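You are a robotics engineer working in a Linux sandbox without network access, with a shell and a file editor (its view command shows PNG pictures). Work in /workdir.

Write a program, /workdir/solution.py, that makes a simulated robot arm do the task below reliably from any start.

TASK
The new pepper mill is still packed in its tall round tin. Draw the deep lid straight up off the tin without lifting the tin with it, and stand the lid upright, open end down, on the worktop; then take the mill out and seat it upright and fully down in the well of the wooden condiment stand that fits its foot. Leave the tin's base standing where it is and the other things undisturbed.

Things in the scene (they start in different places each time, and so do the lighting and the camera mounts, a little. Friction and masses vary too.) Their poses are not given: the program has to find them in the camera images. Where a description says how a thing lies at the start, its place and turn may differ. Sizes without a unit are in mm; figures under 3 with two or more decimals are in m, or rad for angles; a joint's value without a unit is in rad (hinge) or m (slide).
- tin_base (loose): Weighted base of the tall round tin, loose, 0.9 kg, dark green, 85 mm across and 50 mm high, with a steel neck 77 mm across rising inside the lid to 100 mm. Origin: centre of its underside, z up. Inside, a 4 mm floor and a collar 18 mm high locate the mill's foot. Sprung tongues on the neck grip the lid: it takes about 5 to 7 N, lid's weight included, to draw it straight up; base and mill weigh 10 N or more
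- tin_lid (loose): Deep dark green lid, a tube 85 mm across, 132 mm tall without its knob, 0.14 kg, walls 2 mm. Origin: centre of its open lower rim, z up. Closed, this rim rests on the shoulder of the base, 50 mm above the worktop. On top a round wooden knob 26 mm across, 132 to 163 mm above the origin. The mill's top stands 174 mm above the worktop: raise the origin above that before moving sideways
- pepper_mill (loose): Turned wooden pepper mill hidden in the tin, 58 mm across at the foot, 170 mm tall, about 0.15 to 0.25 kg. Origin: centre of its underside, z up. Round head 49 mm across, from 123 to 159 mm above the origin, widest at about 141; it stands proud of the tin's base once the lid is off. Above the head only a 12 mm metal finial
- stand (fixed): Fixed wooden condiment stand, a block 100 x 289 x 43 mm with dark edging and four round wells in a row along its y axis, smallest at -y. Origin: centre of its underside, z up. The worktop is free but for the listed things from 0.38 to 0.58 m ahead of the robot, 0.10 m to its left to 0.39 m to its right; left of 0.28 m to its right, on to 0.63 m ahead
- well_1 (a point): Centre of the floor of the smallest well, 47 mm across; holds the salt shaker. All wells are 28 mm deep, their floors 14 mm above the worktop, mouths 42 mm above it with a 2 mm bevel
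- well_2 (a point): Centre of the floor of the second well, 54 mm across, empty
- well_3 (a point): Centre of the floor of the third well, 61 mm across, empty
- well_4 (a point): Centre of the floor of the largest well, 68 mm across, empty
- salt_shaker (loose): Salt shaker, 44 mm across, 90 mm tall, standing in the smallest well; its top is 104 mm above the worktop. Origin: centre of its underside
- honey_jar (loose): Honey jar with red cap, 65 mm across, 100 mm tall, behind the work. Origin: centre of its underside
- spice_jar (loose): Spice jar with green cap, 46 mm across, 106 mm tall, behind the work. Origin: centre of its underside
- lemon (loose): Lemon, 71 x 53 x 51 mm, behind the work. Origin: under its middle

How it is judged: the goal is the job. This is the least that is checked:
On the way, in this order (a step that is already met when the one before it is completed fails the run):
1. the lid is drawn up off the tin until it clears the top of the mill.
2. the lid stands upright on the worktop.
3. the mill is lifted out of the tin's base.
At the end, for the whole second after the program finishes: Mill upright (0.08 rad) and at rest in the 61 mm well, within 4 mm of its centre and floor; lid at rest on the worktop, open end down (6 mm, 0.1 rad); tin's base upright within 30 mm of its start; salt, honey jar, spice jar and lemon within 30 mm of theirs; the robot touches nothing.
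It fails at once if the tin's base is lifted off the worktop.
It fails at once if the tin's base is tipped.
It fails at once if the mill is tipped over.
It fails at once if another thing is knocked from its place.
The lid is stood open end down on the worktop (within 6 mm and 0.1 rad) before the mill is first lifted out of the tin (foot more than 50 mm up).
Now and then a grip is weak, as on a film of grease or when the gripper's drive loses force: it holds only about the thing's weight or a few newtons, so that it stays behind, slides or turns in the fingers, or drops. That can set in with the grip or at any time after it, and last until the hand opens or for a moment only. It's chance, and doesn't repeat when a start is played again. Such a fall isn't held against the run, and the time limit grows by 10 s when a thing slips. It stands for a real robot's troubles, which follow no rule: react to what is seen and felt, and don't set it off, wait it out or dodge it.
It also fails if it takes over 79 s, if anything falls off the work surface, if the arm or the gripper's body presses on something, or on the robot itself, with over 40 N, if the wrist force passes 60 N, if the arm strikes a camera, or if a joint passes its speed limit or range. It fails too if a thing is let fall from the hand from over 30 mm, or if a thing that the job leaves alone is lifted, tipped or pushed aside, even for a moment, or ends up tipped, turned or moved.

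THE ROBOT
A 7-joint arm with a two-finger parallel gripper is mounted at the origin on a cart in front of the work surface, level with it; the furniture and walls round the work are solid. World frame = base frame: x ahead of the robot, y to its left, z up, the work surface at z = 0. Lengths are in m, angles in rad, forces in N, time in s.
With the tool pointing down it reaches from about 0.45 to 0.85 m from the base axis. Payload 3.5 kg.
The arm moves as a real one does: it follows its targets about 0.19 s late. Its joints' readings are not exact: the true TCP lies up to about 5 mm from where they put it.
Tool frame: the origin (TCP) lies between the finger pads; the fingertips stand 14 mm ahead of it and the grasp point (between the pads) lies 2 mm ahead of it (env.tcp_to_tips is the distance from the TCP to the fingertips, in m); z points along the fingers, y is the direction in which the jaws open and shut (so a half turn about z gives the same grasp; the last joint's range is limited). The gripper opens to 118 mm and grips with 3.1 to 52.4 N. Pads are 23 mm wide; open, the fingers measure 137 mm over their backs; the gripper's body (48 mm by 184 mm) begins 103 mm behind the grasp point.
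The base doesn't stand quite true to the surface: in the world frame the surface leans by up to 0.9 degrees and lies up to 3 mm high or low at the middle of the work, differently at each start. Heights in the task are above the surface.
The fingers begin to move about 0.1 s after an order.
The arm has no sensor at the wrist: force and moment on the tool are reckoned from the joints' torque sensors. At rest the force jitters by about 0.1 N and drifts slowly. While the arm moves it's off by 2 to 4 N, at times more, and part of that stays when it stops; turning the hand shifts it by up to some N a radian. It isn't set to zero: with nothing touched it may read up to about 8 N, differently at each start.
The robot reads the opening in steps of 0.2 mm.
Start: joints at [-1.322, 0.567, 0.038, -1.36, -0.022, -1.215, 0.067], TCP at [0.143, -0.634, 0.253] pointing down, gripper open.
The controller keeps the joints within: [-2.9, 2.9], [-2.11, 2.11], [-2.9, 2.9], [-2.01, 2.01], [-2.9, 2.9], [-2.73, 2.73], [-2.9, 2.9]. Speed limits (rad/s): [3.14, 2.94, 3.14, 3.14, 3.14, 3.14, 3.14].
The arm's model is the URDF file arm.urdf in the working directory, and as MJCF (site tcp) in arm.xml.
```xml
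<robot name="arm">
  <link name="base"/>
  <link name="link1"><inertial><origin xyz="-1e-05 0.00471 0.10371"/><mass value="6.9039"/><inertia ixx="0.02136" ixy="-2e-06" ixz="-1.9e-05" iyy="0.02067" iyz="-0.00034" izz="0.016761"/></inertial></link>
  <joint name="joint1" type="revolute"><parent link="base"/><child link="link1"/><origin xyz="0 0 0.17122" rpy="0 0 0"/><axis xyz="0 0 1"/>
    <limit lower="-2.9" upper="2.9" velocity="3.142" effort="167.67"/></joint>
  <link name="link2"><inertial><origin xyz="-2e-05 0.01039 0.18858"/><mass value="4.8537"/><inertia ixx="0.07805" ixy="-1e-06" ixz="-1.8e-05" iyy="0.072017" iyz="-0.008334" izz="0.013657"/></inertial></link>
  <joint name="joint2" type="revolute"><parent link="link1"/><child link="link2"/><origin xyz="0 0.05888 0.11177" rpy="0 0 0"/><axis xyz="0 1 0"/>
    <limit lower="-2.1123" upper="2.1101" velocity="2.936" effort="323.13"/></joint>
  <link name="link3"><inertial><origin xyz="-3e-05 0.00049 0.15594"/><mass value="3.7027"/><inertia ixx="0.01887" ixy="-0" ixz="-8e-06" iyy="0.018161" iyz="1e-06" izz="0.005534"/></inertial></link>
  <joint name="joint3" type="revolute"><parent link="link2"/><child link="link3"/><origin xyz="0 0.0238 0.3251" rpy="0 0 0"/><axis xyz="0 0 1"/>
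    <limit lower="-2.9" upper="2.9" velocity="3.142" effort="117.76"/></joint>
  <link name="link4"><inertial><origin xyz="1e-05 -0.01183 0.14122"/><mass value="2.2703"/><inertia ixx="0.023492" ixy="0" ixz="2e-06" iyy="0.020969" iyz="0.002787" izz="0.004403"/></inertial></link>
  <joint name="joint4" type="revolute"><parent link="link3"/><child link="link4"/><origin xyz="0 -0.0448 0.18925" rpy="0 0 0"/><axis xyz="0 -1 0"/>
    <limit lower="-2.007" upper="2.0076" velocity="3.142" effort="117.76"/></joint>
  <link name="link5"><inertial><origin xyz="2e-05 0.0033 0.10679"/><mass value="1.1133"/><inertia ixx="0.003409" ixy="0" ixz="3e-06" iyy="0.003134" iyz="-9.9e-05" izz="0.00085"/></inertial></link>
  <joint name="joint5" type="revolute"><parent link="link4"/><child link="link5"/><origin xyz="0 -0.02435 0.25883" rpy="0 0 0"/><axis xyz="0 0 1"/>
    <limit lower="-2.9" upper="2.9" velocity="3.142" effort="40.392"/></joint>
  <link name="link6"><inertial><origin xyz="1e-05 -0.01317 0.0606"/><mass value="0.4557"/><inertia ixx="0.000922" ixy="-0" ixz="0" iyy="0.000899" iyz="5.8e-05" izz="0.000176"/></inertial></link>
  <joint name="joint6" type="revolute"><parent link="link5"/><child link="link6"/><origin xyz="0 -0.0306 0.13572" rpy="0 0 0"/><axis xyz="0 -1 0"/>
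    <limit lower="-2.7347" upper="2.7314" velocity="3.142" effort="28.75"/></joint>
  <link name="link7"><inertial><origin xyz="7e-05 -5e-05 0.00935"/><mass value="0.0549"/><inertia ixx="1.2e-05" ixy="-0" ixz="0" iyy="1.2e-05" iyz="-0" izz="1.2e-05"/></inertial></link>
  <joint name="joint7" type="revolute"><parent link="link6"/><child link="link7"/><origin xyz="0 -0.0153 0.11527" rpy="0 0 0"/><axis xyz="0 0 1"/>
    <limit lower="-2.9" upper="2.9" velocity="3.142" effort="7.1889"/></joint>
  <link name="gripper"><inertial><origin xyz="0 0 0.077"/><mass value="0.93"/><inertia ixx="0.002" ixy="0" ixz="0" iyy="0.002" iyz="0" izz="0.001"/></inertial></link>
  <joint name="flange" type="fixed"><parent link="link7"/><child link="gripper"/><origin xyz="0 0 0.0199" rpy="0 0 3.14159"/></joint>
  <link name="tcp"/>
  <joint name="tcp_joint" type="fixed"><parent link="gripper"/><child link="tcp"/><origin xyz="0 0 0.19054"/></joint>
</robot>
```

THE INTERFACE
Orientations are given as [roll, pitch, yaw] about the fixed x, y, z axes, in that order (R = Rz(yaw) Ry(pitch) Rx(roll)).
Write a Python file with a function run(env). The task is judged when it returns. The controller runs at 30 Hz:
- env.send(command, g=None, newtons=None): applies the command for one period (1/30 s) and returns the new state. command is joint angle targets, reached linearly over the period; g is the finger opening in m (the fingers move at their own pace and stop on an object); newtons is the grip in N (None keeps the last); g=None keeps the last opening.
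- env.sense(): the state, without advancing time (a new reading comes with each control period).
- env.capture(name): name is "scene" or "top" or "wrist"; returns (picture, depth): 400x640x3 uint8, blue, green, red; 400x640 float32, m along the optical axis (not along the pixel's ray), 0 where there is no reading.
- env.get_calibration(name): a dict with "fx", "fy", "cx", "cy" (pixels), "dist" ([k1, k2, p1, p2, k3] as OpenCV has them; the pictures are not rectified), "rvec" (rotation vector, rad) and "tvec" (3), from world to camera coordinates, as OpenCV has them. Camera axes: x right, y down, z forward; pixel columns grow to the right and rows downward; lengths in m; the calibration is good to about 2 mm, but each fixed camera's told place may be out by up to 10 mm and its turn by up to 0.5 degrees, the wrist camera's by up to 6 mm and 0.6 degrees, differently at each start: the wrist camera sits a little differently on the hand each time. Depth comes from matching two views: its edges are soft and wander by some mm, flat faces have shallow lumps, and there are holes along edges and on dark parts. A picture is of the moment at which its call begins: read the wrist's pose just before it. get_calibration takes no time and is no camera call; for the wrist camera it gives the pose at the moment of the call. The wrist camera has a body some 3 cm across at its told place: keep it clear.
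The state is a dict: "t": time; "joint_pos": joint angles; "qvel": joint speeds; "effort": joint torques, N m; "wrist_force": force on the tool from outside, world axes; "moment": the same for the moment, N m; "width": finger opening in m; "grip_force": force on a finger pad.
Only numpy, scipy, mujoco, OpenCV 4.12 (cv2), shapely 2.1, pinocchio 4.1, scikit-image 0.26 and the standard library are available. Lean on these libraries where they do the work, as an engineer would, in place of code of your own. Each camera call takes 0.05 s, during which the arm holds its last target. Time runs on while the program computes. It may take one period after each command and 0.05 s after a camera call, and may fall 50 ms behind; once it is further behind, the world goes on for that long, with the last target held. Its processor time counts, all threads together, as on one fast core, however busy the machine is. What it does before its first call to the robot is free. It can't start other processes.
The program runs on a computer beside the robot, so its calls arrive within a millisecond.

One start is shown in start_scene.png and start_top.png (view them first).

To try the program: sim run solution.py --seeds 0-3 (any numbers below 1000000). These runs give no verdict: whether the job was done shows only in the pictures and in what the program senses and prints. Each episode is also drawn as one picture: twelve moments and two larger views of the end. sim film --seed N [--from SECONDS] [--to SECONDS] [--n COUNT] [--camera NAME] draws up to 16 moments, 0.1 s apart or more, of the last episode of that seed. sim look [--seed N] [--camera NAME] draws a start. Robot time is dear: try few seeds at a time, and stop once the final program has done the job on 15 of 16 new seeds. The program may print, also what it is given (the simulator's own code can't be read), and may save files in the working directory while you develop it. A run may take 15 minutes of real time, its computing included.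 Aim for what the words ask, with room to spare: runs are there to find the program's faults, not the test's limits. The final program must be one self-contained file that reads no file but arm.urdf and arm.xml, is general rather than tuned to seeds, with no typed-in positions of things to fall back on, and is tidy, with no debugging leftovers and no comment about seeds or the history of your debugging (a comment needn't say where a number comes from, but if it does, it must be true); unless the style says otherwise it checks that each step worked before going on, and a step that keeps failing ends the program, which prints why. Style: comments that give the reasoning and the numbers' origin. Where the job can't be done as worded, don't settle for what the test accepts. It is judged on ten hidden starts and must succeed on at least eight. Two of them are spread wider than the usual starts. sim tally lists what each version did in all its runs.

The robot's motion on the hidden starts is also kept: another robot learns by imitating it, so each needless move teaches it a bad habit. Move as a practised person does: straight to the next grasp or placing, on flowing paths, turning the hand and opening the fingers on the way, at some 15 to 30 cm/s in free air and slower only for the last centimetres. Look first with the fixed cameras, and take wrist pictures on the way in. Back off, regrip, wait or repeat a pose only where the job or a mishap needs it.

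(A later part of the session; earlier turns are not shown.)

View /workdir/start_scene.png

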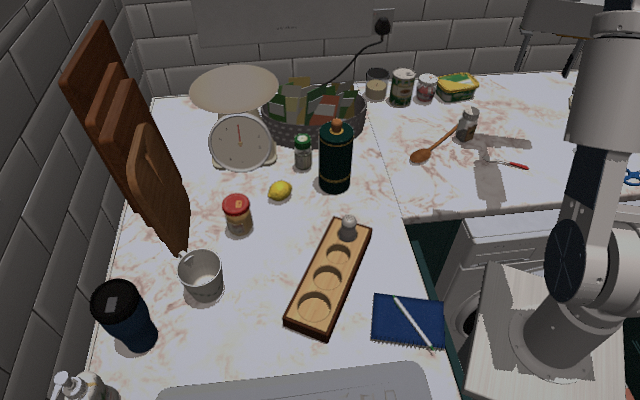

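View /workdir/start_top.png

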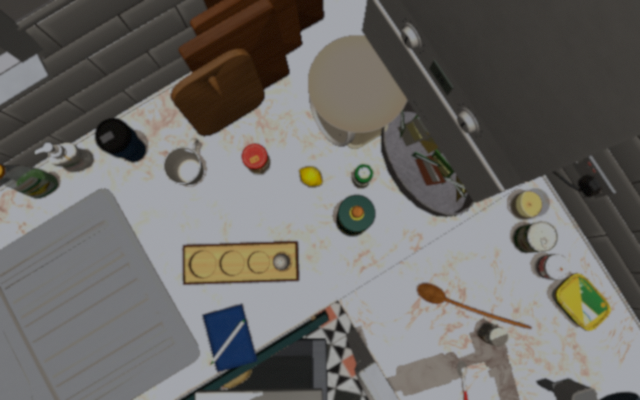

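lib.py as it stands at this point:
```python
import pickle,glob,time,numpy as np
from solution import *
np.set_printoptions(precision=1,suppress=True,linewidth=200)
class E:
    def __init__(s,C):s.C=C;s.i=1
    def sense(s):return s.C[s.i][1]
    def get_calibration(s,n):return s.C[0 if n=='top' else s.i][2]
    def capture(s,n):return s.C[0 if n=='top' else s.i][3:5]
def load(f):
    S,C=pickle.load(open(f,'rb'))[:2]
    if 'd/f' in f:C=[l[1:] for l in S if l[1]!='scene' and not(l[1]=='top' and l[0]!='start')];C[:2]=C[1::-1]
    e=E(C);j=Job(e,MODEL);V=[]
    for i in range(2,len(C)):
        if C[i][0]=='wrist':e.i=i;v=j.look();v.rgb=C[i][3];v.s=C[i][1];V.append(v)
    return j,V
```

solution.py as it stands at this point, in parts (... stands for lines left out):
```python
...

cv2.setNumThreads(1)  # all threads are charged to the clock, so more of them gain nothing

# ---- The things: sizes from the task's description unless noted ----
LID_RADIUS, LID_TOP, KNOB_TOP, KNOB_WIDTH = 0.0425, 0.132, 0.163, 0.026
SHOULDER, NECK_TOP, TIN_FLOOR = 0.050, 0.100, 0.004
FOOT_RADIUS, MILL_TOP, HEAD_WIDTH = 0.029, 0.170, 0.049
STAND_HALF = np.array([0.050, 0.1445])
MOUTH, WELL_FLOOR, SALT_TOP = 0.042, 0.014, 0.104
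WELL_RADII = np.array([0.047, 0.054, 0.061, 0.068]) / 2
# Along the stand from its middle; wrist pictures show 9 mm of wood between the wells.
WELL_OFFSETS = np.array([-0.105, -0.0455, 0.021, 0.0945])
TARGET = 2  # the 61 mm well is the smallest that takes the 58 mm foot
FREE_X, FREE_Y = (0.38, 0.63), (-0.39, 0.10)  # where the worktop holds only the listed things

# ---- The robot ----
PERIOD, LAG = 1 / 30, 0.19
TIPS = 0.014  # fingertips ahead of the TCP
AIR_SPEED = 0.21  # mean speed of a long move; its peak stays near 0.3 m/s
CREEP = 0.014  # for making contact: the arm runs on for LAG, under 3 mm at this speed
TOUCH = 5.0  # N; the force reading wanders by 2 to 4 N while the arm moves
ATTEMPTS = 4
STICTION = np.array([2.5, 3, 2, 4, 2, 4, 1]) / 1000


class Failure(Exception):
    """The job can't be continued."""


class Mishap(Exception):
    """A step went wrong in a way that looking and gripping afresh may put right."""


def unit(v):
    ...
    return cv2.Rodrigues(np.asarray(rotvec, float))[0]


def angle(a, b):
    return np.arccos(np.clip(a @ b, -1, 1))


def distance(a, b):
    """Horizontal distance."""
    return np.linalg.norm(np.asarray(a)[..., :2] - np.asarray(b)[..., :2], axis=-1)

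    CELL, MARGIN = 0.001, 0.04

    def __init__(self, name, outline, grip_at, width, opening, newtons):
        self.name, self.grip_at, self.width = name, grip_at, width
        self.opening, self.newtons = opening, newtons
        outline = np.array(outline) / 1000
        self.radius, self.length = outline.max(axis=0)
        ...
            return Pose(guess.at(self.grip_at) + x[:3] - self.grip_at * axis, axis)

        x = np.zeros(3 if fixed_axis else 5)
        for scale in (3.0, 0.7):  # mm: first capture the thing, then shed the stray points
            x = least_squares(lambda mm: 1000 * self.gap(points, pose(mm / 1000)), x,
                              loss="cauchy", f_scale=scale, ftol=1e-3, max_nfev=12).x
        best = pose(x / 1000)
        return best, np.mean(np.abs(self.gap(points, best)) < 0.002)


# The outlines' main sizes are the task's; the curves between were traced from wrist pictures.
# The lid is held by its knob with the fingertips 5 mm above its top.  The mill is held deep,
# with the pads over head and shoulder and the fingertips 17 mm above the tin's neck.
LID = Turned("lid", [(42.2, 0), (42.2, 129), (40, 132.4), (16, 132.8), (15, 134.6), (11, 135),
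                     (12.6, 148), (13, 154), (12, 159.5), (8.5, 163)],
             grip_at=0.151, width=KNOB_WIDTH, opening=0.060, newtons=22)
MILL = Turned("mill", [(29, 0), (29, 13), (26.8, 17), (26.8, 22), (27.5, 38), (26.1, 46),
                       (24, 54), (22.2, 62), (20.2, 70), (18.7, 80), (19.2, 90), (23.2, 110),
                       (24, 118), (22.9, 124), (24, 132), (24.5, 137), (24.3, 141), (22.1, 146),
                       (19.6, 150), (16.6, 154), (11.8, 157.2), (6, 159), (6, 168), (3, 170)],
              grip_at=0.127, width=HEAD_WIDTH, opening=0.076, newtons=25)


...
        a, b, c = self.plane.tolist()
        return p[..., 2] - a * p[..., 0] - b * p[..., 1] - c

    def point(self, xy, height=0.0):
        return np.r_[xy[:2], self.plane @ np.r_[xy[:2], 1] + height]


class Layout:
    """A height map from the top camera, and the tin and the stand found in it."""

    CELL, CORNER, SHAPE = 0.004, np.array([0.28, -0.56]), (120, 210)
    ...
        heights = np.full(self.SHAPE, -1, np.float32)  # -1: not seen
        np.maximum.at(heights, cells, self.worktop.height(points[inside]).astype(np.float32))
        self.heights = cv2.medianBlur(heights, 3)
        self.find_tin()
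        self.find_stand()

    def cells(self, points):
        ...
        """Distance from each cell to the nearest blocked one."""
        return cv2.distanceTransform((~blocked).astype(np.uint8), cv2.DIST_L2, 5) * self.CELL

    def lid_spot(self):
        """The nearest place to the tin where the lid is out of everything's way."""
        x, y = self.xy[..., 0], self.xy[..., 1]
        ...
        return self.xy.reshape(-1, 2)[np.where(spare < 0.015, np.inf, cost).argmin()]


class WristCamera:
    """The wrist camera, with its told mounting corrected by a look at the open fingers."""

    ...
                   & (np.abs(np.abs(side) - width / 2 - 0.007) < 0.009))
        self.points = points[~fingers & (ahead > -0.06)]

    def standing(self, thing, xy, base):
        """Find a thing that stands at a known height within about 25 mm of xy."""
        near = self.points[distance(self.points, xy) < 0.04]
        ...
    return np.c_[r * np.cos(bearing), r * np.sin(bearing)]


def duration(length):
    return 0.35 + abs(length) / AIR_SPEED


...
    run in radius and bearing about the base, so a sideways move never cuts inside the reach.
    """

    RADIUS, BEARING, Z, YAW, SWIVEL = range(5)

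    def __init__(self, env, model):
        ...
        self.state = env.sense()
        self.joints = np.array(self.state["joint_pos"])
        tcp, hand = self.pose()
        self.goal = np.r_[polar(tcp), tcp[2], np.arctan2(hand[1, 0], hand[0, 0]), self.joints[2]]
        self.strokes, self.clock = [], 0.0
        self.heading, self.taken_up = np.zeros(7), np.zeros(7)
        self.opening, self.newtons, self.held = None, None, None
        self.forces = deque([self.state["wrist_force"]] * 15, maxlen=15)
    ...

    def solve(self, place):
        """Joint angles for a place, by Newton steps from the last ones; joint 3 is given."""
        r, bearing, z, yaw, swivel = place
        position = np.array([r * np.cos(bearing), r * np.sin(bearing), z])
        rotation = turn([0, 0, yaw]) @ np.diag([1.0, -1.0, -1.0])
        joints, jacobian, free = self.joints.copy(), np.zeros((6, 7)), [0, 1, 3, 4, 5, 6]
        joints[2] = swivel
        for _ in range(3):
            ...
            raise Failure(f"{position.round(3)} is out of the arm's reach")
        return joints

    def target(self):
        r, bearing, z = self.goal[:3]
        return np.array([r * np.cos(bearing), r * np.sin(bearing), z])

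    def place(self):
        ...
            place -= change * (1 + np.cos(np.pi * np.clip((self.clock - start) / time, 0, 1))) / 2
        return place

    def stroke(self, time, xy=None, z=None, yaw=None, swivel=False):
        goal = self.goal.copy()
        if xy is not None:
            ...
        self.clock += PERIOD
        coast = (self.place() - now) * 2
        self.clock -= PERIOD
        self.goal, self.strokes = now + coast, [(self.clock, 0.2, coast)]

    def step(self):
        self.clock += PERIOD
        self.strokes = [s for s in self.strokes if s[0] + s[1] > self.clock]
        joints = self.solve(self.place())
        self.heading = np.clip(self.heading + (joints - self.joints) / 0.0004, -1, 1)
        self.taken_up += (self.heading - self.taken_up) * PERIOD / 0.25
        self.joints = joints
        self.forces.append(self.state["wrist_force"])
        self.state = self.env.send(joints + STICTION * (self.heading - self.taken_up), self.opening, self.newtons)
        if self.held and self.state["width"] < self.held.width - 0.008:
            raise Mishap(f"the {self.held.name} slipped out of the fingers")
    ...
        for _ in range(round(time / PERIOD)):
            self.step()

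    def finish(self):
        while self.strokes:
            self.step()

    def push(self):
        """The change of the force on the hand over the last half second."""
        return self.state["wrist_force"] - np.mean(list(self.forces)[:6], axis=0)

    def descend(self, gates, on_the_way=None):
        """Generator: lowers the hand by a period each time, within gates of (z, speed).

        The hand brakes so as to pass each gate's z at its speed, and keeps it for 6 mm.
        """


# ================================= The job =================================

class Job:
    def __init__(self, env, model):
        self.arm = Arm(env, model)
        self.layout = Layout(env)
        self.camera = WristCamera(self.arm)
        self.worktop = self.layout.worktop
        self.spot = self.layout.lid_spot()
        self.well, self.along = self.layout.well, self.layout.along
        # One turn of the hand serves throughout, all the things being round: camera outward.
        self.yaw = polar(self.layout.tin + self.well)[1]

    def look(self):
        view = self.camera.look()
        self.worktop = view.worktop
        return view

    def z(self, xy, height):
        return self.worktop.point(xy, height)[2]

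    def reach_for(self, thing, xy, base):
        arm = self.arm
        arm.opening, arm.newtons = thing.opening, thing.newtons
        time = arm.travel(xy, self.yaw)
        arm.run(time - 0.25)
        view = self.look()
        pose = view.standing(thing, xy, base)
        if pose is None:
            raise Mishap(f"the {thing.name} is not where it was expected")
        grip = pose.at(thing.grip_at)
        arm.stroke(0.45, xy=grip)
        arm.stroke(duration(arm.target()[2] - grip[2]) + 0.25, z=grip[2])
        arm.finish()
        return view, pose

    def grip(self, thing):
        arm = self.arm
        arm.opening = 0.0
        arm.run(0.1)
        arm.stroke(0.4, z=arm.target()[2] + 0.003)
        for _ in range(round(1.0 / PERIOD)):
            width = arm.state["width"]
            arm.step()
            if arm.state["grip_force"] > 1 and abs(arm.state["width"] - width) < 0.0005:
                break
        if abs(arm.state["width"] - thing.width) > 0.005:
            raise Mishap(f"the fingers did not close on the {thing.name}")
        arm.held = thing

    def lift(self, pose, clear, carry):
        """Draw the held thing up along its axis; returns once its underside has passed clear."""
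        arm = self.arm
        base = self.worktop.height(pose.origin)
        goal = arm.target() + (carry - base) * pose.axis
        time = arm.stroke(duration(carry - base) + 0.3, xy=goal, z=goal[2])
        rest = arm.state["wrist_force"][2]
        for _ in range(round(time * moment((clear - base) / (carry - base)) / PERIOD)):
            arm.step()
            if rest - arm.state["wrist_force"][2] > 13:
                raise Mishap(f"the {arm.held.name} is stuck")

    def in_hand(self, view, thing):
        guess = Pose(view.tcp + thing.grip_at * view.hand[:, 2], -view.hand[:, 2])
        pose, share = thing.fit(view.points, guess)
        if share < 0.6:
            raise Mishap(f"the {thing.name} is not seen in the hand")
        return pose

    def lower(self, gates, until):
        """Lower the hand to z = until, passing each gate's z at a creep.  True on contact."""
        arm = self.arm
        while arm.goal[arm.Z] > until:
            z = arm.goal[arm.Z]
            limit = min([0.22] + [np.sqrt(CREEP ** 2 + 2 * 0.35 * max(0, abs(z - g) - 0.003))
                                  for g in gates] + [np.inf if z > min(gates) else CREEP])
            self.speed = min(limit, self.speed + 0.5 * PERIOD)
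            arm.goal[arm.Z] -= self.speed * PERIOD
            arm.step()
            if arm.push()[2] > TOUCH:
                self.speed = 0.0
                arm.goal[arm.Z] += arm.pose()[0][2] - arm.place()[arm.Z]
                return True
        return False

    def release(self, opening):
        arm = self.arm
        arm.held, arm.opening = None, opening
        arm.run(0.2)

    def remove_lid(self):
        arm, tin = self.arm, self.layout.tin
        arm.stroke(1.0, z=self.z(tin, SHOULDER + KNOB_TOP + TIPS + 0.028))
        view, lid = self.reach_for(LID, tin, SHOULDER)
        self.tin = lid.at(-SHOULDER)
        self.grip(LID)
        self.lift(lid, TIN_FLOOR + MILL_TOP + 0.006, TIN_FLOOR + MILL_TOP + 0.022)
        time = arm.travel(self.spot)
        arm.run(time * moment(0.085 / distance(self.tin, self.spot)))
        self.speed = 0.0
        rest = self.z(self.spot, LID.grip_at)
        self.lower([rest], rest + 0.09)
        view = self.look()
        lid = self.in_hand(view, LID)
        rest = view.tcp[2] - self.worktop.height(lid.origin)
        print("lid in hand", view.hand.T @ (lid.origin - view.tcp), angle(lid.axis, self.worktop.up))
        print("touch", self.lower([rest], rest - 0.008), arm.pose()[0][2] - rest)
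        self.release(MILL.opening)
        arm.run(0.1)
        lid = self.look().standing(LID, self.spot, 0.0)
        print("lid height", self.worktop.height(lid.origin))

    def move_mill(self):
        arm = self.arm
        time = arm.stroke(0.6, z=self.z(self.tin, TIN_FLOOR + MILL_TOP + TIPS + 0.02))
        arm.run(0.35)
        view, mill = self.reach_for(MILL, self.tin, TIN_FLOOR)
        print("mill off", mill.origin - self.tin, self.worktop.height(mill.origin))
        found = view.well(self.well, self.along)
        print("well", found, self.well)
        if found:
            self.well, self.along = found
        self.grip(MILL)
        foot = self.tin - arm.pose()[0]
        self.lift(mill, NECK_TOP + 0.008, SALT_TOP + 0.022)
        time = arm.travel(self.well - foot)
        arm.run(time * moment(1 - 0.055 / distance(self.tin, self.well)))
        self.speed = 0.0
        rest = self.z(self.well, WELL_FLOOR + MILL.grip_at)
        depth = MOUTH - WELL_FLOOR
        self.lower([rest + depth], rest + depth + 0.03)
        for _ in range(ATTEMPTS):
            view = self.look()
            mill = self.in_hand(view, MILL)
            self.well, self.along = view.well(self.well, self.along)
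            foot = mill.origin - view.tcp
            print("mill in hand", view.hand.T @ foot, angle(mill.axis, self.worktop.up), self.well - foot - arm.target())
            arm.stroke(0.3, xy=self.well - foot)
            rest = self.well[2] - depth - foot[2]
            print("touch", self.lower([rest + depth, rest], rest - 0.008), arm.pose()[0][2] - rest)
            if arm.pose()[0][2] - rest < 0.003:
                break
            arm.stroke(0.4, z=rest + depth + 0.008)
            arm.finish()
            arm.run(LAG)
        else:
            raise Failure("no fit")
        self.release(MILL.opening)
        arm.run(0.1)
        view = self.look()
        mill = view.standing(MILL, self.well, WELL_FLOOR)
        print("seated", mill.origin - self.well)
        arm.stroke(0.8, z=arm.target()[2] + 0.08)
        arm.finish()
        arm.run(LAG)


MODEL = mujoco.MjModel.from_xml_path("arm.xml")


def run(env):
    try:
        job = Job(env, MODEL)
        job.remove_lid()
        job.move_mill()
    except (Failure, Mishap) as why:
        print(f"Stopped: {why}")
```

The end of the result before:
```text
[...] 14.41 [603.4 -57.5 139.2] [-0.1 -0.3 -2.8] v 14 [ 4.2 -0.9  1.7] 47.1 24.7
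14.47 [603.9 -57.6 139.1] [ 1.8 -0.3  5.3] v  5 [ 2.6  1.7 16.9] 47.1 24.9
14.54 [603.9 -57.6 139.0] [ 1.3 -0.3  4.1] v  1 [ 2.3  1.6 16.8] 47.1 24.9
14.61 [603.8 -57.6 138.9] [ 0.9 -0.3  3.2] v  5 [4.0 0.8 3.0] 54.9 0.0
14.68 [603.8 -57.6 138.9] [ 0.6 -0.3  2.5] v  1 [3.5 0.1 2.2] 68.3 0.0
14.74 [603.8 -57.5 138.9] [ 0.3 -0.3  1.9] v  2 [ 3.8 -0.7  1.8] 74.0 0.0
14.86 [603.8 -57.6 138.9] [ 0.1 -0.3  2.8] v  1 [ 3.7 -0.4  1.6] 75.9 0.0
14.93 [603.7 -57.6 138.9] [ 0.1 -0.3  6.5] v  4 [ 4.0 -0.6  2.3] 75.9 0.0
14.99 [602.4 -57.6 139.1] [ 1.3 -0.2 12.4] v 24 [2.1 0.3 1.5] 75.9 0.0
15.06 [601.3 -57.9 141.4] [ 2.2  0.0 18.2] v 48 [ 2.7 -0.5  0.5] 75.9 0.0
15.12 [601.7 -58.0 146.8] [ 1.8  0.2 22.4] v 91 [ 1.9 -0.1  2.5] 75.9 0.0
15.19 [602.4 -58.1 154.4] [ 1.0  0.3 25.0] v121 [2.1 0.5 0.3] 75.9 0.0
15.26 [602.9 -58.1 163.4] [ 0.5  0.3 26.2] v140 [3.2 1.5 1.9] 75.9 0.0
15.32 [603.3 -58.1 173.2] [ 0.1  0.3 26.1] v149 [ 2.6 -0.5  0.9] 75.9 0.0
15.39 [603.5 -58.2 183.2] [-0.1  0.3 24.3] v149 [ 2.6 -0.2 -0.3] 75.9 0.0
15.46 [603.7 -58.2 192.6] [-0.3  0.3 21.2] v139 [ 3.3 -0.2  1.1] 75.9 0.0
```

```bash
cd /workdir; cp solution.py v2.py; cat > edit.py <<'EOF'
s=open('v2.py').read()
def rep(a,b):
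    global s
    assert s.count(a)==1,(s.count(a),a)
    s=s.replace(a,b)
def between(a,b,new):
    global s
    i=s.index(a);j=s.index(b,i) if b else len(s)
    s=s[:i]+new+s[j:]

between('# ---- The things','class Failure','''# ---- The things: sizes from the task's description unless noted ----
LID_RADIUS, LID_TOP, KNOB_TOP = 0.0425, 0.132, 0.163
SHOULDER, NECK_TOP, TIN_FLOOR, COLLAR_TOP = 0.050, 0.100, 0.004, 0.022
MILL_TOP = 0.174  # as it stands in the tin: the tallest thing near the work once the lid is off
STAND_HALF = np.array([0.050, 0.1445])
MOUTH, WELL_FLOOR, SALT_TOP = 0.042, 0.014, 0.104
WELL_RADII = np.array([0.047, 0.054, 0.061, 0.068]) / 2
# Along the stand from its middle; wrist pictures show 9 mm of wood between the wells.
WELL_OFFSETS = np.array([-0.105, -0.0455, 0.021, 0.0945])
TARGET = 2  # the 61 mm well is the smallest that takes the 58 mm foot
FREE_X, FREE_Y = (0.38, 0.63), (-0.39, 0.10)  # bounds of the worktop's part named as free

# ---- The robot: the first two lines are the task's figures ----
PERIOD, LAG = 1 / 30, 0.19
TIPS, BODY = 0.014, 0.101  # the fingertips ahead of the TCP, the gripper's body behind it
AIR_SPEED = 0.21  # mean speed of a long move, which then peaks near 0.3 m/s
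CREEP = 0.014  # where contact is due; measured to give under 30 N against something rigid
TOUCH = 7.0  # N; well above the 2 to 4 N by which the reading is off while the arm moves
# Logged joint angles stick for 3 to 6 mrad at each reversal.  A lead of this size, which fades
# as the servo takes the friction up, cuts the hand's error at the well from 1.5 to 0.5 mm.
STICTION = np.array([2.5, 3, 2, 4, 2, 4, 1]) / 1000

UPRIGHT = 0.06  # rad; inside the task's 0.08, and over the 0.02 by which the mill is itself askew
TOPPLED = 0.4  # rad; a thing leaning more is swung upright by its own weight, not by the wrist
LIGHT_GRIP = 4.0  # N; carries either thing but lets it swing between the pads
ATTEMPTS = 4


''')

rep('''    def __init__(self, name, outline, grip_at, width, opening, newtons):
        self.name, self.grip_at, self.width = name, grip_at, width
''','''    def __init__(self, name, outline, grip_at, pivot_at, width, opening, newtons):
        self.name, self.grip_at, self.pivot_at, self.width = name, grip_at, pivot_at, width
''')
rep('''        for scale in (3.0, 0.7):  # mm: first capture the thing, then shed the stray points
''','''        for scale in (250 * reach, 0.7):  # mm: first capture the thing, then shed stray points
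''')
between("# The outlines' main","LID = Turned",'''# The outlines' main sizes are the task's; the curves between were traced from wrist pictures.
# The lid is held by its knob with the fingertips 5 mm above its top.  The mill is held deep,
# with the pads over head and shoulder and the fingertips 17 mm above the tin's neck.  Each can
# pivot at its widest part.  The grips are three times the 7 N that drawing the lid takes.
''')
rep("grip_at=0.151, width=KNOB_WIDTH,","grip_at=0.151, pivot_at=0.154, width=0.026,")
rep("grip_at=0.127, width=HEAD_WIDTH,","grip_at=0.127, pivot_at=0.141, width=0.049,")
rep('''    def point(self, xy, height=0.0):
        return np.r_[xy[:2], self.plane @ np.r_[xy[:2], 1] + height]
''','''    def point(self, xy, height=0.0):
        return np.r_[xy[:2], self.plane @ np.r_[xy[:2], 1] + height]

    def lean(self, pose):
        return np.arccos(np.clip(pose.axis @ self.up, -1, 1))
''')
between("def angle(","def distance(","")
rep('''        self.find_tin()
''','''        self.headroom = self.room(self.heights > 0.25)  # the wall unit hangs at hand height
        self.find_tin()
''')
between("    def lid_spot","class WristCamera",'''    def lid_margin(self, xy):
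        """The room that a lid standing at xy leaves for fetching and carrying the mill."""
        # The open fingers reach 48 mm from the mill's axis, the closed ones 34 mm.
        return off_track(xy, self.tin, self.well) - LID_RADIUS - 0.05

    def lid_spot(self):
        """The nearest place to the tin where the lid is out of everything's way."""
        x, y = self.xy[..., 0], self.xy[..., 1]
        # The room to spare under each demand; the smallest decides.
        spare = np.min([
            self.room(np.abs(self.heights) > 0.007) - LID_RADIUS,  # things, edges, unseen parts
            self.lid_margin(self.xy),
            self.headroom - 0.12,  # the gripper's body and the camera reach 0.1 m from the TCP
            np.hypot(x, y) - 0.43,  # the arm's inner reach
            # The free part, and a little beyond it where the picture shows bare worktop.
            x - FREE_X[0], FREE_X[1] + 0.03 - x, y - FREE_Y[0] + 0.03, FREE_Y[1] + 0.06 - y,
        ], axis=0)
        enough = spare >= 0.015  # the top camera's error
        if not enough.any():
            raise Failure("there is no free place for the lid")
        # Spare room counts up to 35 mm, and is worth a longer way.
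        cost = distance(self.xy, self.tin) - 12 * np.minimum(spare, 0.035)
        return self.xy[enough][cost[enough].argmin()]

    def detour(self, a, b):
        """How far the middle of the hand's track must bow inward to pass the wall unit."""
        track = arc(a, b)[1:-3]
        cells, _ = self.cells(track)
        return max(0.0, 0.16 - self.headroom[cells].min(initial=1.0))

    def newcomers(self, points, heights):
        """The biggest patch of points that stand where the map had nothing, bar the tin."""
        known = np.where(distance(self.xy, self.tin) < LID_RADIUS + 0.02, 0, self.heights)
        known = cv2.dilate(known.astype(np.float32), np.ones((9, 9)))  # the cameras' errors
        cells, inside = self.cells(points)
        points = points[inside][heights[inside] > known[cells] + 0.012]
        cells, _ = self.cells(points)
        taken = np.zeros(self.SHAPE, np.uint8)
        taken[cells] = 1
        patch = cv2.connectedComponents(cv2.dilate(taken, np.ones((3, 3))))[1][cells]
        return points[patch == np.bincount(patch, minlength=1).argmax()]


''')
between("    def standing","    def well(",'''    def find(self, thing, guess):
        """Place a thing whose axis is known and whose top lies within 25 mm of the guess."""
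        tip = guess.at(thing.length - 0.005)
        near = self.points[np.linalg.norm(self.points - tip, axis=1) < 0.04] - tip
        top = near[np.abs(near @ guess.axis) < 0.012]
        if len(top) < 20:
            return None
        shift = np.median(top, axis=0)
        shift -= (shift @ guess.axis) * guess.axis
        pose, share = thing.fit(self.points, Pose(guess.origin + shift, guess.axis),
                                fixed_axis=True)
        return pose if share > 0.5 else None

    def held(self, thing):
        """The pose of the thing in the fingers, in which it may have slid or turned."""
        for pitch, reach in ((0, 0.012), (0, 0.03), (0.3, 0.03), (-0.3, 0.03), (0.6, 0.03),
                             (-0.6, 0.03)):
            axis = self.hand @ turn([0, pitch, 0]) @ [0, 0, -1]
            pose, _ = thing.fit(self.points, Pose(self.tcp - thing.grip_at * axis, axis), reach)
            pose, share = thing.fit(self.points, pose, 0.008)
            if share > 0.8 and np.linalg.norm(pose.at(thing.grip_at) - self.tcp) < 0.05:
                return pose
        return None

    def search(self, thing, points):
        """The pose of a fallen thing, from a patch of points that is all its own."""
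        if len(points) < 200:
            return None
        points = points[::1 + len(points) // 600]
        low, high = np.percentile(points, [1, 99], axis=0)
        top = np.median(points[points[:, 2] > high[2] - 0.006], axis=0)
        tries = [Pose(top - [0, 0, thing.length], np.array([0.0, 0.0, 1.0]))]
        for bearing in np.arange(8) * np.pi / 4:
            level = np.array([np.cos(bearing), np.sin(bearing), 0])
            middle = np.r_[(low + high)[:2] / 2, high[2] - thing.radius]
            tries.append(Pose(middle - level * thing.length / 2, level))
            for lean in (0.4, 0.9):
                axis = np.sin(lean) * level + [0, 0, np.cos(lean)]
                tries.append(Pose(top - thing.length * axis, axis))
        poses = [thing.fit(points, guess, reach=0.035)[0] for guess in tries]
        shares = [np.mean(np.abs(thing.gap(points, pose)) < 0.002) for pose in poses]
        return poses[np.argmax(shares)] if max(shares) > 0.6 else None

    def obstructed(self, thing, pose, tcp, yaw):
        """Whether the open hand, pointing down, would meet anything else on its way to tcp."""
        others = self.points[thing.gap(self.points, pose) > 0.006]
        across, side, above = ((others - tcp) @ turn([0, 0, yaw])).T
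        across, side = np.abs(across), np.abs(side)
        fingers = (across < 0.014) & (side < thing.opening / 2 + 0.012) & (above > -TIPS)
        body = (across < 0.03) & (side < 0.1) & (above > BODY - 0.008)
        return np.sum(fingers | body) > 30

''')
rep('''def duration(length):
    return''','''def off_track(xy, a, b):
    """The distance of points from the hand's track."""
    return shapely.distance(shapely.linestrings(arc(a, b)), shapely.points(xy[..., :2]))


def duration(length):
    """A stroke's time; short ones are gentler, having no room to get up speed."""
    return''')
rep("RADIUS, BEARING, Z, YAW, SWIVEL = range(5)","RADIUS, BEARING, Z, YAW, PITCH, SWIVEL = range(6)")
rep('''        self.goal = np.r_[polar(tcp), tcp[2], np.arctan2(hand[1, 0], hand[0, 0]), self.joints[2]]
        self.strokes, self.clock = [], 0.0
''','''        yaw = np.arctan2(hand[1, 0], hand[0, 0])
        self.goal = np.r_[polar(tcp), tcp[2], yaw, 0, self.joints[2]]
        self.strokes, self.clock, self.sinking = [], 0.0, 0.0
''')
rep("r, bearing, z, yaw, swivel = place","r, bearing, z, yaw, pitch, swivel = place")
rep("np.diag([1.0, -1.0, -1.0])\n","np.diag([1.0, -1.0, -1.0]) @ turn([0, pitch, 0])\n")
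rep('''    def target(self):
''','''    def target(self):
        """Where the TCP will be once all strokes are done."""
''')
between("    def stroke(self","    def halt",'''    def stroke(self, time, xy=None, z=None, yaw=None, pitch=None, swivel=None):
        """Start a stroke to the given coordinates, on top of those under way."""
        goal = self.goal.copy()
        if xy is not None:
            goal[:2] = polar(xy)
        for index, value in zip((self.Z, self.YAW, self.PITCH, self.SWIVEL),
                                (z, yaw, pitch, swivel)):
            if value is not None:
                goal[index] = value
        self.strokes.append((self.clock, time, goal - self.goal))
        self.goal = goal
        return time

    def travel(self, point, yaw=None, pitch=None, bow=0.0):
        """Start a sideways move to above a point, ready to go down to it; returns its time."""
        length = np.linalg.norm(np.diff(arc(self.target(), point), axis=0), axis=1).sum()
        turning = 0.0 if yaw is None else abs(yaw - self.goal[self.YAW])
        time = max(duration(length), turning / 1.0)  # turning at 1 rad/s at most
        # By the model, joint 4 nears its stop with the wrist 0.519 m from the shoulder (which is
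        # level with the wrist when z = -0.043), and each rad of elbow swivel gains 0.085 m.  The
        # swivel is set now and then kept, so that no joint reverses and sticks on the way down.
        lean = self.goal[self.PITCH] if pitch is None else pitch
        inner = np.sqrt(0.519 ** 2 - (point[2] + 0.043) ** 2) + 0.33 * abs(lean)
        swivel = -np.clip((inner - polar(point)[0]) / 0.085, 0, 1.1)
        if bow:
            inward = np.eye(6)[self.RADIUS] * -bow
            self.strokes += [(self.clock, time / 2, inward),
                             (self.clock + time / 2, time / 2, -inward)]
        return self.stroke(time, xy=point, yaw=yaw, pitch=pitch, swivel=swivel)

''')
rep("        self.goal, self.strokes = now + coast, [(self.clock, 0.2, coast)]\n","        self.goal, self.strokes, self.sinking = now + coast, [(self.clock, 0.2, coast)], 0.0\n")
rep('''    def step(self):
''','''    def step(self):
        """One control period.  Fingers that close past a held thing have lost it."""
''')
between("        self.state = self.env.send","    def run(",'''        lead = STICTION * (self.heading - self.taken_up)
        self.state = self.env.send(joints + lead, self.opening, self.newtons)
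        if self.held and self.state["width"] < self.held.width - 0.008:
            lost, self.held = self.held, None
            raise Mishap(f"the {lost.name} slipped out of the fingers")

''')
between("    def finish(self)",None,'''    def finish(self):
        while self.strokes:
            self.step()

    def settle(self):
        self.finish()
        self.run(LAG)

    def touching(self):
        """Whether the upward force on the hand has risen over the last half second."""
        before = np.mean(list(self.forces)[:6], axis=0)
        return self.state["wrist_force"][2] - before[2] > TOUCH

    def lower(self, until, gates):
        """Sink to z = until, braking to a creep within 3 mm of each z in gates.

        Stops where it is if it meets something, and then returns False.
        """
        while self.goal[self.Z] > until:
            free = max(0.0, min(abs(self.goal[self.Z] - gate) for gate in gates) - 0.003)
            braking = np.sqrt(CREEP ** 2 + 2 * 0.35 * free)  # at 0.35 m/s^2
            self.sinking = min(AIR_SPEED, braking, self.sinking + 0.5 * PERIOD)
            self.goal[self.Z] -= self.sinking * PERIOD
            self.step()
            if self.touching():
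                self.halt()
                self.goal[self.Z] = self.pose()[0][2]
                return False
        return True


# ================================= The job =================================

class Job:
    def __init__(self, env, model):
        self.arm = Arm(env, model)
        self.layout = Layout(env)
        self.camera = WristCamera(self.arm)
        self.worktop = self.layout.worktop
        self.spot = self.layout.lid_spot()
        self.well, self.along = self.layout.well, self.layout.along
        self.tin = self.worktop.point(self.layout.tin)  # the centre of its underside
        self.lid = None  # its pose, once it stands on the worktop
        # All the things are round, so one turn of the hand serves throughout: camera outward.
        self.yaw = polar(self.layout.tin + self.well)[1]

    # ---- Looking ----

    def look(self):
        view = self.camera.look()
        self.worktop = view.worktop
        return view

    def look_at_held(self):
        arm = self.arm
        for _ in range(ATTEMPTS):
            view = self.look()
            pose = view.held(arm.held)
            if pose is not None:
                return view, pose
            arm.halt()
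            arm.settle()
        raise Failure(f"the {arm.held.name} can't be made out in the fingers")

    def look_for_fallen(self, thing):
        """After a mishap: open the hand, rise clear, and find the thing once it lies still."""
        arm = self.arm
        arm.halt()
        arm.opening = thing.opening
        arm.run(0.2)
        above = self.worktop.point(arm.target(), SHOULDER + KNOB_TOP + TIPS + 0.04)[2]
        arm.stroke(duration(above - arm.target()[2]), z=max(above, arm.target()[2]), pitch=0.0)
        arm.settle()
        # The other of the two things is not on the map either, and must not be taken for it.
        other = ((MILL, Pose(self.tin + TIN_FLOOR * self.worktop.up, self.worktop.up))
                 if thing is LID else (LID, self.lid))
        before = None
        for _ in range(12):
            view = self.look()
            points = view.points[other[0].gap(view.points, other[1]) > 0.007]
            heights = self.worktop.height(points)
            loose = (distance(points, self.tin) > LID_RADIUS + 0.008) | (heights > NECK_TOP + 0.006)
            points = self.layout.newcomers(points[loose], heights[loose])
            middle = points.mean(axis=0) if len(points) else None
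            if middle is not None and before is not None and distance(middle, before) < 0.002:
                pose = view.search(thing, points)
                if pose is not None:
                    return pose
            before = middle
            arm.run(0.25)
        raise Failure(f"the {thing.name} is not to be seen lying still")

    # ---- The steps that both things share ----

    def reach_for(self, thing, guess):
        """Bring the open fingers round a thing, measuring it on the way in."""
        arm = self.arm
        lean = self.worktop.lean(guess)
        along = thing.pivot_at if lean > TOPPLED else thing.grip_at
        yaw = self.yaw
        if lean > UPRIGHT:  # close across the lean, by the nearer of the two half turns
            yaw += (polar(guess.axis)[1] - yaw + np.pi / 2) % np.pi - np.pi / 2
        arm.opening, arm.newtons = thing.opening, LIGHT_GRIP if lean > TOPPLED else thing.newtons

        # Cross over with the fingertips 25 mm above the thing and above the mill.
        top = max(guess.at(thing.length)[2], self.worktop.point(guess.origin, MILL_TOP)[2])
        rise = top + TIPS + 0.025 - arm.target()[2]
        if rise > 0:
            arm.stroke(duration(rise), z=arm.target()[2] + rise)
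        if rise > 0.025:
            arm.run(duration(rise) * moment(1 - 0.022 / rise))
        bow = self.layout.detour(arm.target(), guess.origin)
        arm.run(arm.travel(guess.at(along), yaw, 0.0, bow) - 0.25)

        view = self.look()
        pose = view.find(thing, guess)
        if pose is None:
            raise Mishap(f"the {thing.name} is not where it was expected")
        grip = pose.at(along)
        if lean > UPRIGHT and view.obstructed(thing, pose, grip, yaw):
            raise Failure(f"the {thing.name} lies where the hand has no room to take it")
        arm.stroke(0.45, xy=grip)
        arm.stroke(duration(arm.target()[2] - grip[2]) + 0.25, z=grip[2])
        while arm.strokes:
            arm.step()
            if arm.touching():
                arm.halt()
                arm.goal[arm.Z] = arm.pose()[0][2]
                raise Mishap(f"the hand met something on its way to the {thing.name}")
        return view, pose

    def grip(self, thing):
        arm = self.arm
        arm.opening = 0.0
        arm.run(0.1)
        # Take up the joints' friction while the fingers close, so that the lift starts straight.
        arm.stroke(0.4, z=arm.target()[2] + 0.003)
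        for _ in range(round(1.0 / PERIOD)):
            arm.step()
            if (abs(arm.state["width"] - thing.width) < 0.005
                    and arm.state["grip_force"] > 0.7 * arm.newtons):
                arm.held = thing
                return
        raise Mishap(f"the fingers got no firm hold of the {thing.name}")

    def release(self, opening):
        self.arm.held, self.arm.opening = None, opening
        self.arm.run(0.25)  # 0.1 s until the fingers move, and 15 mm of travel each

    def put_back(self, start, slid, why):
        """Lower the held thing to where it came from, before it can fall, and let go."""
        arm = self.arm
        hang = start[2] - self.worktop.point(start)[2] + slid
        arm.halt()
        arm.stroke(0.3, xy=start)
        ledge = NECK_TOP - SHOULDER if arm.held is LID else COLLAR_TOP - TIN_FLOOR
        if arm.lower(start[2] + slid, [start[2] + slid, start[2] + slid + ledge]):
            arm.settle()
        self.release(arm.held.opening)
        raise Mishap(why)

    def straighten(self, view, pose):
        """Pitch the hand so that a thing that has turned between the pads hangs upright."""
        arm = self.arm
        across, _, ahead = pose.axis @ view.hand
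        arm.halt()
        arm.stroke(0.4 + self.worktop.lean(pose), pitch=np.arctan2(across, -ahead) + 0.0)
        arm.settle()
        return self.look_at_held()

    def lift(self, thing, pose, clear):
        """Draw the held thing straight up, square to the worktop.

        Returns as its underside passes the height clear, with the stroke running on for 18 mm
        to round the corner, and gives the underside's offset from the TCP.
        """
        arm = self.arm
        start, at_rest = arm.pose()[0], arm.state["wrist_force"][2]
        hang = (start - pose.origin) @ pose.axis
        rise = max(clear + 0.018 + hang - self.worktop.height(arm.target()), 0.04)
        goal = arm.target() + rise * self.worktop.up
        time = arm.stroke(duration(rise) + 0.3, xy=goal, z=goal[2])
        if self.worktop.lean(pose) > UPRIGHT:
            arm.settle()
            arm.newtons = thing.newtons
            arm.run(0.2)
            view, pose = self.straighten(*self.look_at_held())
            return pose.origin - view.tcp

        checked = time * moment(1 - 0.033 / rise)
        for _ in range(round(checked / PERIOD)):
            arm.step()
            # Drawing the lid changes the reading by up to 7 N; lifting the tin too, by over 11.
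            if at_rest - arm.state["wrist_force"][2] > 10.5:
                self.put_back(start, 0.0, f"the {thing.name} is stuck")
            if arm.state["grip_force"] < 0.3 * arm.newtons and arm.state["width"] > thing.width - 0.003:
                self.put_back(start, 0.0, f"the grip on the {thing.name} went slack")
        # A thing that has slid would hang lower than planned, and is likely to drop on the way.
        view, pose = self.look_at_held()
        slid = (view.tcp - pose.origin) @ pose.axis - hang
        if slid > 0.005:
            self.put_back(start, slid, f"the {thing.name} slid in the fingers")
        if not arm.strokes:  # it had to stop for a second look
            arm.stroke(0.6, z=goal[2])
            arm.finish()
        arm.run(time * moment(1 - 0.018 / rise) - checked)
        return pose.origin - view.tcp

    def deliver(self, offset, aim, lead_in, glide):
        """Carry the held thing over and lower it until its underside is seen to be down.

        aim(view) gives the underside's goal, lead_in is the depth of the well around that goal,
        and the descent may begin within the distance glide of it.
        """
        arm = self.arm
        goal = aim(None)
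        way = distance(arm.target(), goal - offset)
        arm.run(arm.travel(goal - offset) * moment(1 - glide / max(way, glide)))
        entry = goal[2] + lead_in - offset[2]
        arm.lower(entry + 0.045, [entry])  # it can't have slid by more than 35 mm and still be held
        # If it jams twice, try either side along the camera's view, where the fit is weakest.
        for nudge in (0.0, 0.0, 0.0015, -0.0015):
            view, pose = self.look_at_held()
            if self.worktop.lean(pose) > UPRIGHT:
                view, pose = self.straighten(view, pose)
            goal = aim(view)
            rest = goal - (pose.origin - view.tcp) + nudge * view.hand[:, 0]
            correction = distance(rest, arm.target())
            arm.stroke(0.3 + correction / 0.05, xy=rest)
            if lead_in and (correction > 0.006 or arm.target()[2] < rest[2] + lead_in + 0.02):
                arm.sinking = 0.0  # too little height is left to get in line on the way down
                arm.settle()
            if arm.lower(rest[2] - 0.0005, [rest[2] + lead_in, rest[2]]):
                arm.run(LAG)
            arm.sinking = 0.0
            view, pose = self.look_at_held()
            if pose.origin[2] - aim(view)[2] < 0.003:
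                return pose
            print(f"The {arm.held.name} stopped short of its place; lining it up again.")
            arm.stroke(0.5, z=arm.target()[2] + 0.012)
            arm.settle()
        raise Failure(f"the {arm.held.name} will not go down into its place")

    def let_go(self, thing, pose):
        """Open the fingers and see where the thing comes to stand."""
        self.release(MILL.opening)  # the opening that either next step needs
        pose, share = thing.fit(self.look().points, pose)
        if share < 0.6:
            raise Mishap(f"the {thing.name} did not stay where it was put")
        return pose

    # ---- The lid ----

    def lid_is_down(self, pose):
        return (self.worktop.lean(pose) < UPRIGHT and abs(self.worktop.height(pose.origin)) < 0.004
                and self.layout.lid_margin(pose.origin) > 0)

    def move_lid(self, guess):
        _, pose = self.reach_for(LID, guess)
        if self.untouched:
            self.tin, self.untouched = pose.at(-SHOULDER), False
        self.grip(LID)
        offset = self.lift(LID, pose, MILL_TOP + 0.006)
        # It may start down once 85 mm from the tin's axis, where it is clear of mill and base.
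        glide = min(distance(self.tin, self.spot) - 2 * LID_RADIUS, 0.06)
        pose = self.deliver(offset, lambda _: self.worktop.point(self.spot), 0.0, glide)
        return self.let_go(LID, pose)

    # ---- The mill ----

    def well_floor(self, view):
        """The centre of the target well's floor, measured afresh if the view shows it."""
        found = view and view.well(self.well, self.along)
        if found:
            self.well, self.along = found
        return self.worktop.point(self.well, MOUTH) - (MOUTH - WELL_FLOOR) * self.worktop.up

    def mill_is_seated(self, pose):
        # At floor height it can only be inside a well; the distance tells which.
        floor = self.well_floor(None)
        return (self.worktop.lean(pose) < UPRIGHT and distance(pose.origin, floor) < 0.005
                and abs(pose.origin[2] - floor[2]) < 0.003)

    def move_mill(self, guess):
        view, pose = self.reach_for(MILL, guess)
        floor = self.well_floor(view)
        self.grip(MILL)
        past_lid = off_track(self.lid.origin, pose.origin, floor) < LID_RADIUS + 0.04
        offset = self.lift(MILL, pose, (KNOB_TOP if past_lid else SALT_TOP) + 0.006)
        # The salt shaker stands 126 mm from the well, so within 55 mm the foot is past it.
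        pose = self.deliver(offset, self.well_floor, MOUTH - WELL_FLOOR, 0.055)
        return self.let_go(MILL, pose)

    # ---- The whole ----

    def persist(self, thing, height, move, done):
        """Move a thing from its height in the tin until it is seen to be where it belongs."""
        pose = Pose(self.tin + height * self.worktop.up, self.worktop.up)
        for _ in range(ATTEMPTS):
            try:
                pose = move(pose)
            except Mishap as why:
                print(f"Looking again: {why}.")
                pose = self.look_for_fallen(thing)
            if done(pose):
                return pose
        raise Failure(f"the {thing.name} is not in its place after {ATTEMPTS} attempts")

    def run(self):
        arm = self.arm
        self.lid = self.persist(LID, SHOULDER, self.move_lid, self.lid_is_down)
        mill = self.persist(MILL, TIN_FLOOR, self.move_mill, self.mill_is_seated)
        clear = mill.at(MILL.length)[2] + TIPS + 0.025
        if arm.target()[2] < clear:
            arm.stroke(duration(clear - arm.target()[2]), z=clear)
        arm.settle()


MODEL = mujoco.MjModel.from_xml_path("arm.xml")


def run(env):
    try:
        Job(env, MODEL).run()
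    except Failure as why:
        print(f"Stopped: {why}.")
    else:
        print("Done: the lid stands on the worktop and the mill is seated in its well.")
''')
rep("        hang = start[2] - self.worktop.point(start)[2] + slid\n","")
rep("        self.lid = None  #","        self.untouched = True  # the closed lid shows where the tin is, until it is first gripped\n        self.lid = None  #")
open('solution.py','w').write(s)
EOF
python edit.py; cat > t8.py <<'E'
from lib import *
ims=[];eyes=[]
for f in sorted(glob.glob('d/r2143*')):
    j,V=load(f);L=j.layout;eyes.append(j.camera.eye*1e3)
    t=time.time();a=V[0].find(LID,Pose(L.worktop.point(L.tin,SHOULDER),L.worktop.up));t1=time.time()
    m=V[3].find(MILL,Pose(a.at(-.046),a.axis));t2=time.time()
    h=V[1].held(LID);t3=time.time();h2=V[4].held(MILL);t4=time.time()
    print(a.origin*1e3,(m.origin-a.origin)*1e3,V[1].hand.T@(h.origin-V[1].tcp)*1e3,V[4].hand.T@(h2.origin-V[4].tcp)*1e3,np.diff([t,t1,t2,t3,t4])*1e3,round(LID.fit(V[1].points,h,.008)[1],2),round(MILL.fit(V[4].points,h2,.008)[1],2),
      'bow %.3f'%L.detour([.143,-.634],L.tin),np.degrees([V[2].worktop.lean(LID.fit(V[2].points,Pose(V[2].worktop.point(j.spot),a.axis))[0]),V[5].worktop.lean(V[5].held(MILL))]))
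    I=cv2.applyColorMap(np.clip((L.heights+.02)/.3*255,0,255).astype('u1'),cv2.COLORMAP_TURBO);I=cv2.resize(I,None,fx=3,fy=3,interpolation=0)
    px=lambda p:tuple(np.int32((p[:2]-L.CORNER)[::-1]/L.CELL*3).tolist())
    cv2.circle(I,px(j.spot),32,(255,255,255),2);cv2.circle(I,px(L.well),22,(255,255,255),1);ims.append(I[::-1,::-1])
print(np.array(eyes),np.mean(eyes,0))
cv2.imwrite('a.png',np.vstack([np.hstack(ims[i:i+2]) for i in range(0,8,2)]))
E
python t8.py
```

View /workdir/a.png

```text
[508.   25.3  44.5] [  1.7   2.7 -45.6] [  0.8  -0.4 151.7] [ -0.7   2.4 128.3] [16.2 12.3 21.4 23. ] 1.0 1.0 bow 0.008 [0.1 1.6]
[530.6 -49.8  48.2] [ -1.6   2.8 -45.9] [ -3.4   0.8 151.7] [ -2.2   3.1 127.8] [ 8.5  8.2 16.6 18.2] 1.0 1.0 bow 0.011 [0.1 1.1]
[ 473.1 -215.5   45.8] [  2.5  -0.7 -45.7] [ -1.3  -0.8 151.8] [ -4.1  -1.1 128.1] [ 8.9  9.6 15.2 13.9] 1.0 1.0 bow 0.000 [0.  1.6]
[ 486.4 -280.8   51.6] [ -3.1  -1.7 -45.4] [ -3.    0.6 151.5] [ -1.9  -1.9 127.8] [10.4  8.9 16.9 16.8] 1.0 0.99 bow 0.002 [0.2 1. ]
[495.   67.9  49.9] [  0.4  -2.3 -45.6] [ -1.9  -1.  151.8] [ -4.   -1.4 128.4] [ 8.   8.7 13.5 15.8] 1.0 0.99 bow 0.000 [0.1 1.2]
[448.1 -29.9  49.7] [  3.   -0.  -45.6] [ -0.9  -0.6 151.8] [ -3.9   0.2 128.3] [ 8.8  9.2 15.6 17.2] 1.0 1.0 bow 0.000 [0.1 1.7]
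[ 462.1 -222.5   51.1] [ -0.2  -2.  -45.3] [ -3.   -0.3 151.5] [ -4.1  -1.8 128.1] [ 9.2  9.8 15.5 13.1] 1.0 1.0 bow 0.000 [0.  1.3]
[ 491.8 -270.1   47.5] [ -1.3   3.5 -45.6] [ -2.1   0.4 151.4] [ -1.2   2.3 127.8] [10.   8.2 14.4 17.1] 1.0 1.0 bow 0.003 [0.1 1.5]
[[  75.5   -9.6 -167.8]
 [  78.4   -4.9 -169.3]
 [  80.6   -9.5 -170.7]
 [  74.7   -8.8 -175.4]
 [  72.2  -10.4 -172.4]
 [  75.5   -6.5 -168.9]
 [  76.3  -10.9 -165.9]
 [  77.7   -6.4 -169.4]] [  76.4   -8.4 -170. ]
```

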